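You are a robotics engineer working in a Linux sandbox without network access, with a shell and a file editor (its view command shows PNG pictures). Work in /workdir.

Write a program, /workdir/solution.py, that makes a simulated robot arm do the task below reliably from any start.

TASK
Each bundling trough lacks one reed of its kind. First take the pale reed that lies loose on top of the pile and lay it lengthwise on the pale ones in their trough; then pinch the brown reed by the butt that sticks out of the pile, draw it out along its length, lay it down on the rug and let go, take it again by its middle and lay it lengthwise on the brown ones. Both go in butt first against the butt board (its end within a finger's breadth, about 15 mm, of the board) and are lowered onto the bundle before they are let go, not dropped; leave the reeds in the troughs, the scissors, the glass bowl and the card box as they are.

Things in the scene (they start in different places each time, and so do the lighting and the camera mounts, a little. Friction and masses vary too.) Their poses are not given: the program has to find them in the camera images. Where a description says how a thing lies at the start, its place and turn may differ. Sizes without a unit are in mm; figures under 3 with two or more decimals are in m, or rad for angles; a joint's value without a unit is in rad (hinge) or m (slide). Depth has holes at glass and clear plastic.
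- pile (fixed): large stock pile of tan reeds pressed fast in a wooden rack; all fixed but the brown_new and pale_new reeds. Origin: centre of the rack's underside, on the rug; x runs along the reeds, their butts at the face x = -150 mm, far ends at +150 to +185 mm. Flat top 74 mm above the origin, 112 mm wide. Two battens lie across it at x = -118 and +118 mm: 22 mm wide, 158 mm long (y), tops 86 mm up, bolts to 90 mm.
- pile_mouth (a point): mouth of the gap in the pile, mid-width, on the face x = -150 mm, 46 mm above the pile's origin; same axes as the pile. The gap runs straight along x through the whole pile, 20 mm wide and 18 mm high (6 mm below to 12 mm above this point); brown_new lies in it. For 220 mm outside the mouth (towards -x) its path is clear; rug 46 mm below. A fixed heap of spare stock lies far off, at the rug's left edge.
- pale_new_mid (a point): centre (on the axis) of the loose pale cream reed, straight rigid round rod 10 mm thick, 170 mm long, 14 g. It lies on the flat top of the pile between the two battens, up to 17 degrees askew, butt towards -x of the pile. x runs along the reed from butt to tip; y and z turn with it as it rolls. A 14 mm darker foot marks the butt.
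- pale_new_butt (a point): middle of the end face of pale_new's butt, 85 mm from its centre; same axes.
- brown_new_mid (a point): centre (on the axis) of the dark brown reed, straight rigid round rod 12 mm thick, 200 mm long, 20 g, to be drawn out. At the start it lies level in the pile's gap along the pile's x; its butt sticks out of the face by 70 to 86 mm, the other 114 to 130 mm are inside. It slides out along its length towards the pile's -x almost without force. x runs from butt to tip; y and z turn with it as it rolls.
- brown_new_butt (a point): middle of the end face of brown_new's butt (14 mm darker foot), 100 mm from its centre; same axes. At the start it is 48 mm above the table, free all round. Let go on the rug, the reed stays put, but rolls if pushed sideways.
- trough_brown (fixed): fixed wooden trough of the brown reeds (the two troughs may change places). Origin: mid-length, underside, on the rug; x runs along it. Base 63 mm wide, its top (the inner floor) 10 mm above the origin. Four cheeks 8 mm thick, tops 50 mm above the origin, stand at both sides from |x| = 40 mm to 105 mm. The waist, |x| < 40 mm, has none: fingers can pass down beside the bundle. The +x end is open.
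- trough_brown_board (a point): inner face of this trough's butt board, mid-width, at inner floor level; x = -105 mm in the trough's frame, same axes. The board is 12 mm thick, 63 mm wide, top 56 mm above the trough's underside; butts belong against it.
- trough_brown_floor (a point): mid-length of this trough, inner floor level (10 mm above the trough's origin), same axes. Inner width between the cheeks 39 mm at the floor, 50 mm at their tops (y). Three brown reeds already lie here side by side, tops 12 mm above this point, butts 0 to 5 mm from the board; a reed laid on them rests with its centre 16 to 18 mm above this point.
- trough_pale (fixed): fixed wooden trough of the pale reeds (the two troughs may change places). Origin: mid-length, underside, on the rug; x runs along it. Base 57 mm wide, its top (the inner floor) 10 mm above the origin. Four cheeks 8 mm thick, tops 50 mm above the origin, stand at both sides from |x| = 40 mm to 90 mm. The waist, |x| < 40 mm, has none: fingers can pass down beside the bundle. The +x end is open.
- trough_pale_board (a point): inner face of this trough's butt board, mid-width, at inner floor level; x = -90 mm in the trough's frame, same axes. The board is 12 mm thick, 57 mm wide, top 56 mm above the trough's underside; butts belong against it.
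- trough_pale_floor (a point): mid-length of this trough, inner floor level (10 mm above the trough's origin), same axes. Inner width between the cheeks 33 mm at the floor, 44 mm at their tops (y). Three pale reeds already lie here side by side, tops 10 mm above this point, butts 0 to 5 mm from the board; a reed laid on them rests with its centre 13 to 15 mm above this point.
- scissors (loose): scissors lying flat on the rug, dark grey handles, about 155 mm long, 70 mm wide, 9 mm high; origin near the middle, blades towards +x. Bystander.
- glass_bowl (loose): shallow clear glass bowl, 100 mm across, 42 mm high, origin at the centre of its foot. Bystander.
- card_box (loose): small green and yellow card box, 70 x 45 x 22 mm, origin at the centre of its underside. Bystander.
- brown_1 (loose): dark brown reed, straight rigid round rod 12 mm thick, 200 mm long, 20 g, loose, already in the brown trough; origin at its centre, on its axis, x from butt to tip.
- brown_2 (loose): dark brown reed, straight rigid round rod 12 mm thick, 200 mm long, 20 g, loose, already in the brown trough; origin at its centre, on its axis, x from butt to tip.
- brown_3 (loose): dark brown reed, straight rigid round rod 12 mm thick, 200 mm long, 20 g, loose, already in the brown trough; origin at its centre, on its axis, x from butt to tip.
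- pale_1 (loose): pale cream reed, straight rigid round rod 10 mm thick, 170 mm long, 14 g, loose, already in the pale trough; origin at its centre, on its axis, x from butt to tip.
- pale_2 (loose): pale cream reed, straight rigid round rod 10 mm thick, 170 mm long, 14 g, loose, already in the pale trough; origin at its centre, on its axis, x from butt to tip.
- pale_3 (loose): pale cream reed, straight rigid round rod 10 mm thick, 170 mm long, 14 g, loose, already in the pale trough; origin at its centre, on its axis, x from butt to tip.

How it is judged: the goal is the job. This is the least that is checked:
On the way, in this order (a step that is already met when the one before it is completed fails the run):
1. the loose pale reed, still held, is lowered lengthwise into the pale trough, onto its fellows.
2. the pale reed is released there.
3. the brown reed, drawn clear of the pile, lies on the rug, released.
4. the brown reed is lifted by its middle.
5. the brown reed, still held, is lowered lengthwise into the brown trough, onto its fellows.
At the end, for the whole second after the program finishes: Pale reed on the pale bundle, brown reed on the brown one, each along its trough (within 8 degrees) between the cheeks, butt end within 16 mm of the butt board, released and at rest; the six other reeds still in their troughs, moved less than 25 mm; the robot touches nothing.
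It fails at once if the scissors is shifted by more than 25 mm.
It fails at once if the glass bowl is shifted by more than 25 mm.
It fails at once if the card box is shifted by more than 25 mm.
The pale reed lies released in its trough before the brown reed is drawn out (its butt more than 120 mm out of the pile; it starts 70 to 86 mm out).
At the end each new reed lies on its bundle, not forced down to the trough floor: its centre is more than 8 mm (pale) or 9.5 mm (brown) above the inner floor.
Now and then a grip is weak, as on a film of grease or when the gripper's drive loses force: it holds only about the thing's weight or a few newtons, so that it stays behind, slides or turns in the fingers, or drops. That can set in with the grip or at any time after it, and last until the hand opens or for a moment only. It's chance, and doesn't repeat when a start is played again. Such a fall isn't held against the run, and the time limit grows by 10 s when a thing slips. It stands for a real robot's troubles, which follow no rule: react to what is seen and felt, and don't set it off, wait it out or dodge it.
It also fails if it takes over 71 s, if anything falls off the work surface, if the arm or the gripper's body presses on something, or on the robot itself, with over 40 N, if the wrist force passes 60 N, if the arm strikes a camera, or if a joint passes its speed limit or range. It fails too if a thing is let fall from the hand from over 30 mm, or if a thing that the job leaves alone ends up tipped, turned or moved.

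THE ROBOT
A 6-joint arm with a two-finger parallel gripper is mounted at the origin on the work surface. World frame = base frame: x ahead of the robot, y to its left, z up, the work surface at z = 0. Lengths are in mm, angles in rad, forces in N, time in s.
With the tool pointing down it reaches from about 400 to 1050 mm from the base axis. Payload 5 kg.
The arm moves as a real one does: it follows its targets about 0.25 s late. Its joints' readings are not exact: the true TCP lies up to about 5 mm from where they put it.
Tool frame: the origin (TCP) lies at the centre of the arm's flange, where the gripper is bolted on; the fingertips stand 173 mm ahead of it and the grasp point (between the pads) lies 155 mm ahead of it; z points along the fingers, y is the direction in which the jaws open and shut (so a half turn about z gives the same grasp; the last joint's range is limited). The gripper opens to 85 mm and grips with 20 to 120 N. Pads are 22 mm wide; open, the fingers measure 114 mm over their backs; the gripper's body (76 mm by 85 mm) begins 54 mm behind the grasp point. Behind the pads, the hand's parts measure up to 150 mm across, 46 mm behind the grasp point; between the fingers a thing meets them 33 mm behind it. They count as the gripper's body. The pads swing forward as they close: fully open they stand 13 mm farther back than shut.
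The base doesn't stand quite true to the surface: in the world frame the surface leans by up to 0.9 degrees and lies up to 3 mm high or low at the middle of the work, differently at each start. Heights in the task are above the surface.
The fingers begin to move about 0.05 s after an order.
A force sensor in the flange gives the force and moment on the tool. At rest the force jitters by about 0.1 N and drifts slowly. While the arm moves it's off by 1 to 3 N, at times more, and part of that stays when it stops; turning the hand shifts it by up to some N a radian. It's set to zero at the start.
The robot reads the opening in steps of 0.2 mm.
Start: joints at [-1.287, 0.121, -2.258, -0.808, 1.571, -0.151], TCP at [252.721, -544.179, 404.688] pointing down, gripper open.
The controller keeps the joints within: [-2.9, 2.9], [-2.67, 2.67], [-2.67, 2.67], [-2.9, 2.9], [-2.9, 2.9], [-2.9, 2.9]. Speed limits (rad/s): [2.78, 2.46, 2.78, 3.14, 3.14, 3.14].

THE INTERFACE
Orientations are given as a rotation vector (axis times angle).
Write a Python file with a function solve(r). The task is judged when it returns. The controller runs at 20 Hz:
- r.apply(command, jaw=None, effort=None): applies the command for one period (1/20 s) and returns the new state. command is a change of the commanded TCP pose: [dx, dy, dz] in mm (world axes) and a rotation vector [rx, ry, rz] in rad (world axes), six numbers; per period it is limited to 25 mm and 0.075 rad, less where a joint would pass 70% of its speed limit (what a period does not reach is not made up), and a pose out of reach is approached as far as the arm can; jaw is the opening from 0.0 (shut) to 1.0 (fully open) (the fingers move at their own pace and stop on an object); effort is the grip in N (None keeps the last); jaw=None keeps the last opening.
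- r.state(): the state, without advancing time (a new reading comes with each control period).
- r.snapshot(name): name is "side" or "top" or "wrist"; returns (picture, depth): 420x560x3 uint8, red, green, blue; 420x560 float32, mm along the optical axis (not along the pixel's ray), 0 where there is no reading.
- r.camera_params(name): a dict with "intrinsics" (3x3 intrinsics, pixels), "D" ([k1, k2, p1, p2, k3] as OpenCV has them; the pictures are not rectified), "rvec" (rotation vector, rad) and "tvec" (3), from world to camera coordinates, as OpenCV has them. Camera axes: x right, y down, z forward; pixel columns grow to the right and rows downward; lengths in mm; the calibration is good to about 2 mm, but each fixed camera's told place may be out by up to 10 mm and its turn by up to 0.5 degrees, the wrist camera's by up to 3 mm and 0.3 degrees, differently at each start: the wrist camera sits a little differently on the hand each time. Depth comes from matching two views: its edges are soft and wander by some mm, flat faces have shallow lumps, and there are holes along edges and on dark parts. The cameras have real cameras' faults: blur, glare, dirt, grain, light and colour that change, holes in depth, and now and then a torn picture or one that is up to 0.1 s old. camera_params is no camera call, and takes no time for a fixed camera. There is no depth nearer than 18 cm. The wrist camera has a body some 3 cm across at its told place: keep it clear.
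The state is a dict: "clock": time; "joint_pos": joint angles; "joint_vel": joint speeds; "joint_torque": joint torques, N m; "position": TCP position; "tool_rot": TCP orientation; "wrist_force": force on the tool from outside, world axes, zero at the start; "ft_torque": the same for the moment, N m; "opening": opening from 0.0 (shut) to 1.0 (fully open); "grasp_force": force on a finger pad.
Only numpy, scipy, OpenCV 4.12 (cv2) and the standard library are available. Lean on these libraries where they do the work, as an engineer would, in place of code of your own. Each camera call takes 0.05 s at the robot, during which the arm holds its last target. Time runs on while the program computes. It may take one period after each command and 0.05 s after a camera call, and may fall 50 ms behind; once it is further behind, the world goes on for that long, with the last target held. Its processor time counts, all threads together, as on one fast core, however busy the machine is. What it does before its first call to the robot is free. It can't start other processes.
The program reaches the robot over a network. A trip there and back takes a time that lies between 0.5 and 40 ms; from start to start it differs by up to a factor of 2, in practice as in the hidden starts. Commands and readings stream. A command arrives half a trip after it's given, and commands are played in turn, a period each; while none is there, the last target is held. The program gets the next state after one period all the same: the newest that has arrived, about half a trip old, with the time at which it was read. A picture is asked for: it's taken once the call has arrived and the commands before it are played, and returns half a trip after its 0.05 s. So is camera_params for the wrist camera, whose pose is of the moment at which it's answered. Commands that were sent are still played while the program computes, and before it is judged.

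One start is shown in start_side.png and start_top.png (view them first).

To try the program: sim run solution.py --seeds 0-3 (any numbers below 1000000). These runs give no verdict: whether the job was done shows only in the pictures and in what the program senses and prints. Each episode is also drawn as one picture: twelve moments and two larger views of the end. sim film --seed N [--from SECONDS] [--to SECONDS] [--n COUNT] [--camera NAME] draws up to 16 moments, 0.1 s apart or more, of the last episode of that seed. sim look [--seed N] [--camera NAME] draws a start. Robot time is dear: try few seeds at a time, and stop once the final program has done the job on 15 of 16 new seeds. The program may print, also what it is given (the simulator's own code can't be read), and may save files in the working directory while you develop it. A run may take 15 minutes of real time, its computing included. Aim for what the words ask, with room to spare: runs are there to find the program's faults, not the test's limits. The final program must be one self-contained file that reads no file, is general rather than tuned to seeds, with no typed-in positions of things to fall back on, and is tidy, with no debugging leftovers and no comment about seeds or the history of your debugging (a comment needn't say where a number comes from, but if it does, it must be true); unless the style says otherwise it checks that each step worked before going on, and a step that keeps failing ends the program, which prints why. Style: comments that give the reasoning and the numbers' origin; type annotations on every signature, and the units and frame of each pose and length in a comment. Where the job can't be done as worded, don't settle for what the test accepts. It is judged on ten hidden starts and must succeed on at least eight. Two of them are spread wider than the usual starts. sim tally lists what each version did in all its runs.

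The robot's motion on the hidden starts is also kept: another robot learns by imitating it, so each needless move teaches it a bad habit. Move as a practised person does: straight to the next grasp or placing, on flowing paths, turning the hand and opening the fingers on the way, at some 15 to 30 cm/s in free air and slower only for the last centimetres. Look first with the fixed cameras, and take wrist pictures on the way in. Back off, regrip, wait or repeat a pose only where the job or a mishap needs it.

View /workdir/start_side.png

View /workdir/start_top.png

```bash
cd /workdir; ls -la; sim --help; sim run --help; sim look --help; sim film --help; nproc; python3 -c "import cv2,scipy,numpy;print(cv2.__version__,scipy.__version__,numpy.__version__)"; python3 -c "import matplotlib"
```

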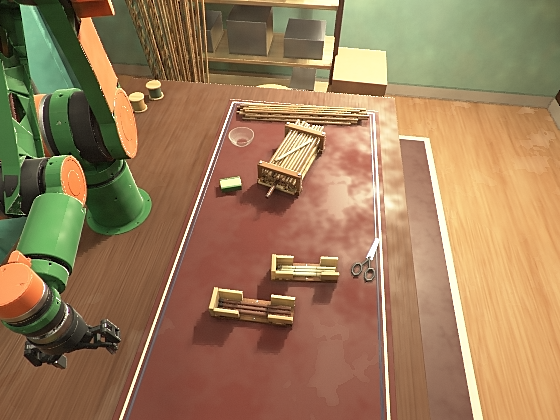

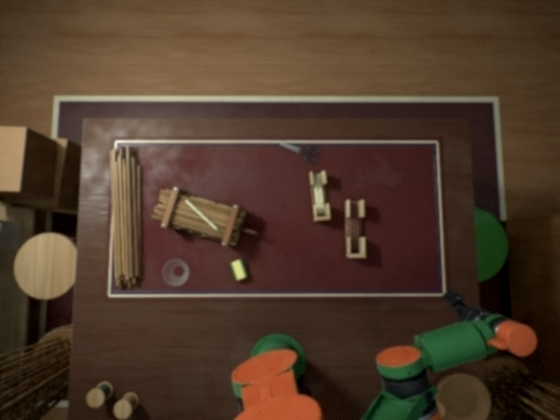

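```text
total 632
drwxr-xr-x  3 agent agent   4096 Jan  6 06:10 .
drwxr-xr-x 23 root  root    4096 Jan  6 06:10 ..
drwxr-xr-x  2 agent agent   4096 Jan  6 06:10 pics
-rw-r--r--  1 agent agent 349992 Jan  1  1970 start_side.png
-rw-r--r--  1 agent agent 280968 Jan  1  1970 start_top.png
usage: sim [-h] {run,look,film,tally} ...

positional arguments:
  {run,look,film,tally}

options:
  -h, --help            show this help message and exit
usage: sim run [-h] [--seeds SEEDS] [--film] program

positional arguments:
  program

options:
  -h, --help     show this help message and exit
  --seeds SEEDS
  --film
usage: sim look [-h] [--seed SEED] [--camera CAMERA]

options:
  -h, --help       show this help message and exit
  --seed SEED
  --camera CAMERA
usage: sim film [-h] [--seed SEED] [--from START] [--to STOP] [--n N]
                [--camera CAMERA]

options:
  -h, --help       show this help message and exit
  --seed SEED
  --from START
  --to STOP
  --n N
  --camera CAMERA
4
4.12.0 1.16.1 2.3.5
Traceback (most recent call last):
  File "<string>", line 1, in <module>
    import matplotlib
ModuleNotFoundError: No module named 'matplotlib'
```

```bash
cd /workdir; mkdir -p data; cat > grab.py <<'E'
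import numpy as np, pickle, time, os
def solve(r):
    d={'state':r.state()}
    for n in ('side','top','wrist'):
        d[n]=[r.snapshot(n) for _ in range(3)]
        d[n+'_p']=r.camera_params(n)
    print(r.state()); print({n:d[n+'_p'] for n in ('side','top','wrist')})
    k=len([f for f in os.listdir('/workdir/data') if f.startswith('g')])
    pickle.dump(d,open('/workdir/data/g%d_%d.pkl'%(k,int(abs(d['top_p']['tvec'][0])*1000)),'wb'))
E
sim run grab.py --seeds 0-5; ls data pics
```

```text
seed 0: ran (1.93 s)
  peaks (forces smoothed over 0.04 s; joint_speed as a share of its limit): {'wrist_N': 0.04, 'joint_speed': 0.0}
  printed:
    {'clock': 0.625, 'joint_pos': array([-1.28710197,  0.12093924, -2.25811675, -0.80800747,  1.57079908,
           -0.15109375]), 'joint_vel': array([ 0.00014854,  0.00012555, -0.00027673,  0.00188713,  0.00231375,
           -0.00046463]), 'joint_torque': array([-2.39564727e-01, -5.02062100e+01,  4.01382340e+01, -8.39834395e+00,
            4.19854458e-02,  8.03422580e-02]), 'position': array([ 252.7126165 , -544.15400775,  404.63939127]), 'tool_rot': array([-2.64814650e+00,  1.68993127e+00,  2.95190562e-04]), 'wrist_force': array([-0.39900224, -0.31471811, -0.08963194]), 'ft_torque': array([-0.00798092,  0.0111295 , -0.0186766 ]), 'grasp_force': 0.0, 'opening': 1.0010655737704917}
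    {'side': {'intrinsics': array([[378.09916667,   0.        , 283.57166667],
           [  0.        , 377.62083333, 209.75083333],
           [  0.        ,   0.        ,   1.        ]]), 'D': array([-0.0562 ,  0.06441,  0.0006 ,  0.00081, -0.02084]), 'rvec': array([ 2.44008245,  0.13882037, -0.0464337 ]), 'tvec': array([-557.87040577,  -16.15611809, 1249.04984602])}, 'top': {'intrinsics': array([[305.87666667,   0.        , 279.66333333],
           [  0.        , 305.87666667, 215.77666667],
           [  0.        ,   0.        ,   1.        ]]), 'D': array([0., 0., 0., 0., 0.]), 'rvec': array([ 2.16224794, -2.1850278 ,  0.08867582]), 'tvec': array([ -18.33492811,  572.5439988 , 1172.14114173])}, 'wrist': {'intrinsics': array([[234.43 ,   0.   , 279.605],
           [  0.   , 251.23 , 207.855],
           [  0.   ,   0.   ,   1.   ]]), 'D': array([0., 0., 0., 0., 0.]), 'rvec': array([-0.6562871 ,  2.97754039,  0.42852755]), 'tvec': array([  5.16958789, 538.22803941, 547.85724541])}}
seed 1: ran (1.85 s)
  peaks (forces smoothed over 0.04 s; joint_speed as a share of its limit): {'wrist_N': 0.04, 'joint_speed': 0.0}
  printed:
    {'clock': 0.55, 'joint_pos': array([-1.28710773,  0.12093281, -2.25810266, -0.80826349,  1.57079934,
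           -0.15110213]), 'joint_vel': array([-0.00264782,  0.00100167, -0.0006528 ,  0.00238216,  0.00029093,
           -0.00218031]), 'joint_torque': array([ 4.46334794e-01, -5.05018352e+01,  3.96845707e+01, -1.01887843e+01,
            9.00116233e-02,  7.60990139e-03]), 'position': array([ 252.71497698, -544.17424205,  404.7167915 ]), 'tool_rot': array([ 2.64827890e+00, -1.69001087e+00,  3.19005848e-05]), 'wrist_force': array([-0.13291128,  0.18675922,  0.2281541 ]), 'ft_torque': array([-0.00231017,  0.01574645, -0.01008788]), 'grasp_force': 0.0, 'opening': 1.0010655737704917}
    {'side': {'intrinsics': array([[378.09916667,   0.        , 283.57166667],
           [  0.        , 377.62083333, 209.75083333],
           [  0.        ,   0.        ,   1.        ]]), 'D': array([-0.0562 ,  0.06441,  0.0006 ,  0.00081, -0.02084]), 'rvec': array([ 2.46397613,  0.08905437, -0.0764521 ]), 'tvec': array([-559.87501008,   10.80323117, 1254.32824603])}, 'top': {'intrinsics': array([[305.87666667,   0.        , 279.66333333],
           [  0.        , 305.87666667, 215.77666667],
           [  0.        ,   0.        ,   1.        ]]), 'D': array([0., 0., 0., 0., 0.]), 'rvec': array([ 2.15399876, -2.19797685,  0.0894123 ]), 'tvec': array([   6.60683553,  563.76334878, 1190.28029181])}, 'wrist': {'intrinsics': array([[234.43 ,   0.   , 279.605],
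           [  0.   , 251.23 , 207.855],
           [  0.   ,   0.   ,   1.   ]]), 'D': array([0., 0., 0., 0., 0.]), 'rvec': array([-0.65628299,  2.97761996,  0.42810981]), 'tvec': array([  5.14991939, 538.37854385, 547.80899692])}}
seed 2: ran (1.87 s)
  peaks (forces smoothed over 0.04 s; joint_speed as a share of its limit): {'wrist_N': 0.02, 'joint_speed': 0.0}
  printed:
    {'clock': 0.575, 'joint_pos': array([-1.28709752,  0.12126753, -2.25810039, -0.80829802,  1.57080421,
           -0.15110217]), 'joint_vel': array([-0.00052697, -0.00141916, -0.00082503, -0.00016582, -0.00054073,
           -0.00192339]), 'joint_torque': array([-3.78330938e-01, -3.99940528e+01,  3.98905659e+01, -1.00331102e+01,
            2.50084086e-02,  1.55803038e-02]), 'position': array([ 252.72679824, -544.19213684,  404.5283721 ]), 'tool_rot': array([-2.64814224e+00,  1.68990458e+00,  3.15139588e-04]), 'wrist_force': array([-0.085865  ,  0.08171444,  0.12779092]), 'ft_torque': array([-0.00399708, -0.00434399, -0.00087816]), 'grasp_force': 0.0, 'opening': 1.0010655737704917}
    {'side': {'intrinsics': array([[378.09916667,   0.        , 283.57166667],
           [  0.        , 377.62083333, 209.75083333],
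           [  0.        ,   0.        ,   1.        ]]), 'D': array([-0.0562 ,  0.06441,  0.0006 ,  0.00081, -0.02084]), 'rvec': array([ 2.47679915,  0.12959372, -0.02212584]), 'tvec': array([-577.88011454,  -25.79419651, 1251.67825732])}, 'top': {'intrinsics': array([[305.87666667,   0.        , 279.66333333],
           [  0.        , 305.87666667, 215.77666667],
           [  0.        ,   0.        ,   1.        ]]), 'D': array([0., 0., 0., 0., 0.]), 'rvec': array([ 2.19379656, -2.162016  ,  0.12166493]), 'tvec': array([ -31.32838665,  574.95263659, 1191.29919373])}, 'wrist': {'intrinsics': array([[234.43 ,   0.   , 279.605],
           [  0.   , 251.23 , 207.855],
           [  0.   ,   0.   ,   1.   ]]), 'D': array([0., 0., 0., 0., 0.]), 'rvec': array([-0.65628858,  2.97753159,  0.42857264]), 'tvec': array([  5.16489139, 538.28349031, 547.76887813])}}
seed 3: ran (1.9 s)
  peaks (forces smoothed over 0.04 s; joint_speed as a share of its limit): {'wrist_N': 0.03, 'joint_speed': 0.0}
  printed:
    {'clock': 0.5917, 'joint_pos': array([-1.28709973,  0.12127381, -2.25810535, -0.80800602,  1.570801  ,
           -0.15110094]), 'joint_vel': array([ 0.0012793 , -0.00100197,  0.00382009,  0.0003089 , -0.00131341,
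            0.00062831]), 'joint_torque': array([-5.64541212e-01, -4.06201295e+01,  3.95692797e+01, -8.32392133e+00,
            8.49330158e-02, -9.89403986e-03]), 'position': array([ 252.72025672, -544.17505056,  404.44675429]), 'tool_rot': array([-2.64797294e+00,  1.68980294e+00,  6.76799589e-04]), 'wrist_force': array([-0.07846433, -0.00646479,  0.0045    ]), 'ft_torque': array([-0.00022368, -0.00855094,  0.00881689]), 'grasp_force': 0.0, 'opening': 1.0010655737704917}
    {'side': {'intrinsics': array([[378.09916667,   0.        , 283.57166667],
           [  0.        , 377.62083333, 209.75083333],
           [  0.        ,   0.        ,   1.        ]]), 'D': array([-0.0562 ,  0.06441,  0.0006 ,  0.00081, -0.02084]), 'rvec': array([ 2.46526354,  0.13843658, -0.01811399]), 'tvec': array([-550.75114972,  -22.97487772, 1216.84721383])}, 'top': {'intrinsics': array([[305.87666667,   0.        , 279.66333333],
           [  0.        , 305.87666667, 215.77666667],
           [  0.        ,   0.        ,   1.        ]]), 'D': array([0., 0., 0., 0., 0.]), 'rvec': array([ 2.20138762, -2.15076625,  0.07263398]), 'tvec': array([ -13.62506453,  548.55421693, 1200.02955635])}, 'wrist': {'intrinsics': array([[234.43 ,   0.   , 279.605],
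           [  0.   , 251.23 , 207.855],
           [  0.   ,   0.   ,   1.   ]]), 'D': array([0., 0., 0., 0., 0.]), 'rvec': array([-0.65628464,  2.97745038,  0.42900972]), 'tvec': array([  5.18542487, 538.13023987, 547.82633271])}}
seed 4: ran (1.89 s)
  peaks (forces smoothed over 0.04 s; joint_speed as a share of its limit): {'wrist_N': 0.03, 'joint_speed': 0.0}
  printed:
    {'clock': 0.5833, 'joint_pos': array([-1.28710441,  0.12093535, -2.25867281, -0.80829306,  1.57079898,
           -0.15110403]), 'joint_vel': array([-7.45963029e-05, -5.22998846e-04, -1.46160683e-03,  1.03812671e-03,
           -1.50315247e-03, -3.45495784e-04]), 'joint_torque': array([ 3.50865627e-01, -5.06459814e+01,  3.17803617e+01, -9.93231074e+00,
            4.02237941e-02, -2.93083343e-02]), 'position': array([ 252.66029449, -543.97972743,  404.41335404]), 'tool_rot': array([-2.64800512e+00,  1.68982643e+00,  6.10307090e-04]), 'wrist_force': array([ 0.41034122, -0.18249589,  0.17359572]), 'ft_torque': array([-0.00408425,  0.00515063, -0.01037289]), 'grasp_force': 0.0, 'opening': 1.0010655737704917}
    {'side': {'intrinsics': array([[378.09916667,   0.        , 283.57166667],
           [  0.        , 377.62083333, 209.75083333],
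           [  0.        ,   0.        ,   1.        ]]), 'D': array([-0.0562 ,  0.06441,  0.0006 ,  0.00081, -0.02084]), 'rvec': array([ 2.44989971,  0.19760007, -0.08475514]), 'tvec': array([-524.27453646,  -31.50010864, 1305.47501603])}, 'top': {'intrinsics': array([[305.87666667,   0.        , 279.66333333],
           [  0.        , 305.87666667, 215.77666667],
           [  0.        ,   0.        ,   1.        ]]), 'D': array([0., 0., 0., 0., 0.]), 'rvec': array([ 2.17728031, -2.15851789,  0.0856823 ]), 'tvec': array([  -7.65847882,  569.45007425, 1191.28926329])}, 'wrist': {'intrinsics': array([[234.43 ,   0.   , 279.605],
           [  0.   , 251.23 , 207.855],
           [  0.   ,   0.   ,   1.   ]]), 'D': array([0., 0., 0., 0., 0.]), 'rvec': array([-0.65626985,  2.9774677 ,  0.42893093]), 'tvec': array([  5.2139631 , 537.97260245, 547.70885961])}}
seed 5: ran (1.91 s)
  peaks (forces smoothed over 0.04 s; joint_speed as a share of its limit): {'wrist_N': 0.03, 'joint_speed': 0.0}
  printed:
    {'clock': 0.6, 'joint_pos': array([-1.28709862,  0.12093928, -2.25867948, -0.80801082,  1.57080025,
           -0.15110083]), 'joint_vel': array([-0.00036765, -0.00084649, -0.00117828,  0.00154352, -0.00204628,
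           -0.00093865]), 'joint_torque': array([-3.68127227e-01, -5.00178973e+01,  3.20481341e+01, -8.31279044e+00,
            3.97130295e-02, -1.22353009e-01]), 'position': array([ 252.65830238, -543.96036562,  404.33472751]), 'tool_rot': array([-2.64784382e+00,  1.68971868e+00,  9.54986747e-04]), 'wrist_force': array([-0.00287598, -0.2676292 , -0.01059718]), 'ft_torque': array([-0.0120795 , -0.01126252, -0.00804101]), 'grasp_force': 0.0, 'opening': 1.0010655737704917}
    {'side': {'intrinsics': array([[378.09916667,   0.        , 283.57166667],
           [  0.        , 377.62083333, 209.75083333],
           [  0.        ,   0.        ,   1.        ]]), 'D': array([-0.0562 ,  0.06441,  0.0006 ,  0.00081, -0.02084]), 'rvec': array([ 2.44049835,  0.09076636, -0.05253178]), 'tvec': array([-549.21129886,   22.36274092, 1251.63600636])}, 'top': {'intrinsics': array([[305.87666667,   0.        , 279.66333333],
           [  0.        , 305.87666667, 215.77666667],
           [  0.        ,   0.        ,   1.        ]]), 'D': array([0., 0., 0., 0., 0.]), 'rvec': array([ 2.16071283, -2.20145354,  0.09719635]), 'tvec': array([ -11.01250403,  557.96726945, 1180.03966953])}, 'wrist': {'intrinsics': array([[234.43 ,   0.   , 279.605],
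           [  0.   , 251.23 , 207.855],
           [  0.   ,   0.   ,   1.   ]]), 'D': array([0., 0., 0., 0., 0.]), 'rvec': array([-0.65627399,  2.97738285,  0.42937535]), 'tvec': array([  5.23240183, 537.8163321 , 547.76397674])}}
6 run
data:
g0_18334.pkl
g1_6606.pkl
g2_31328.pkl
g3_13625.pkl
g4_7658.pkl
g5_11012.pkl

pics:
```

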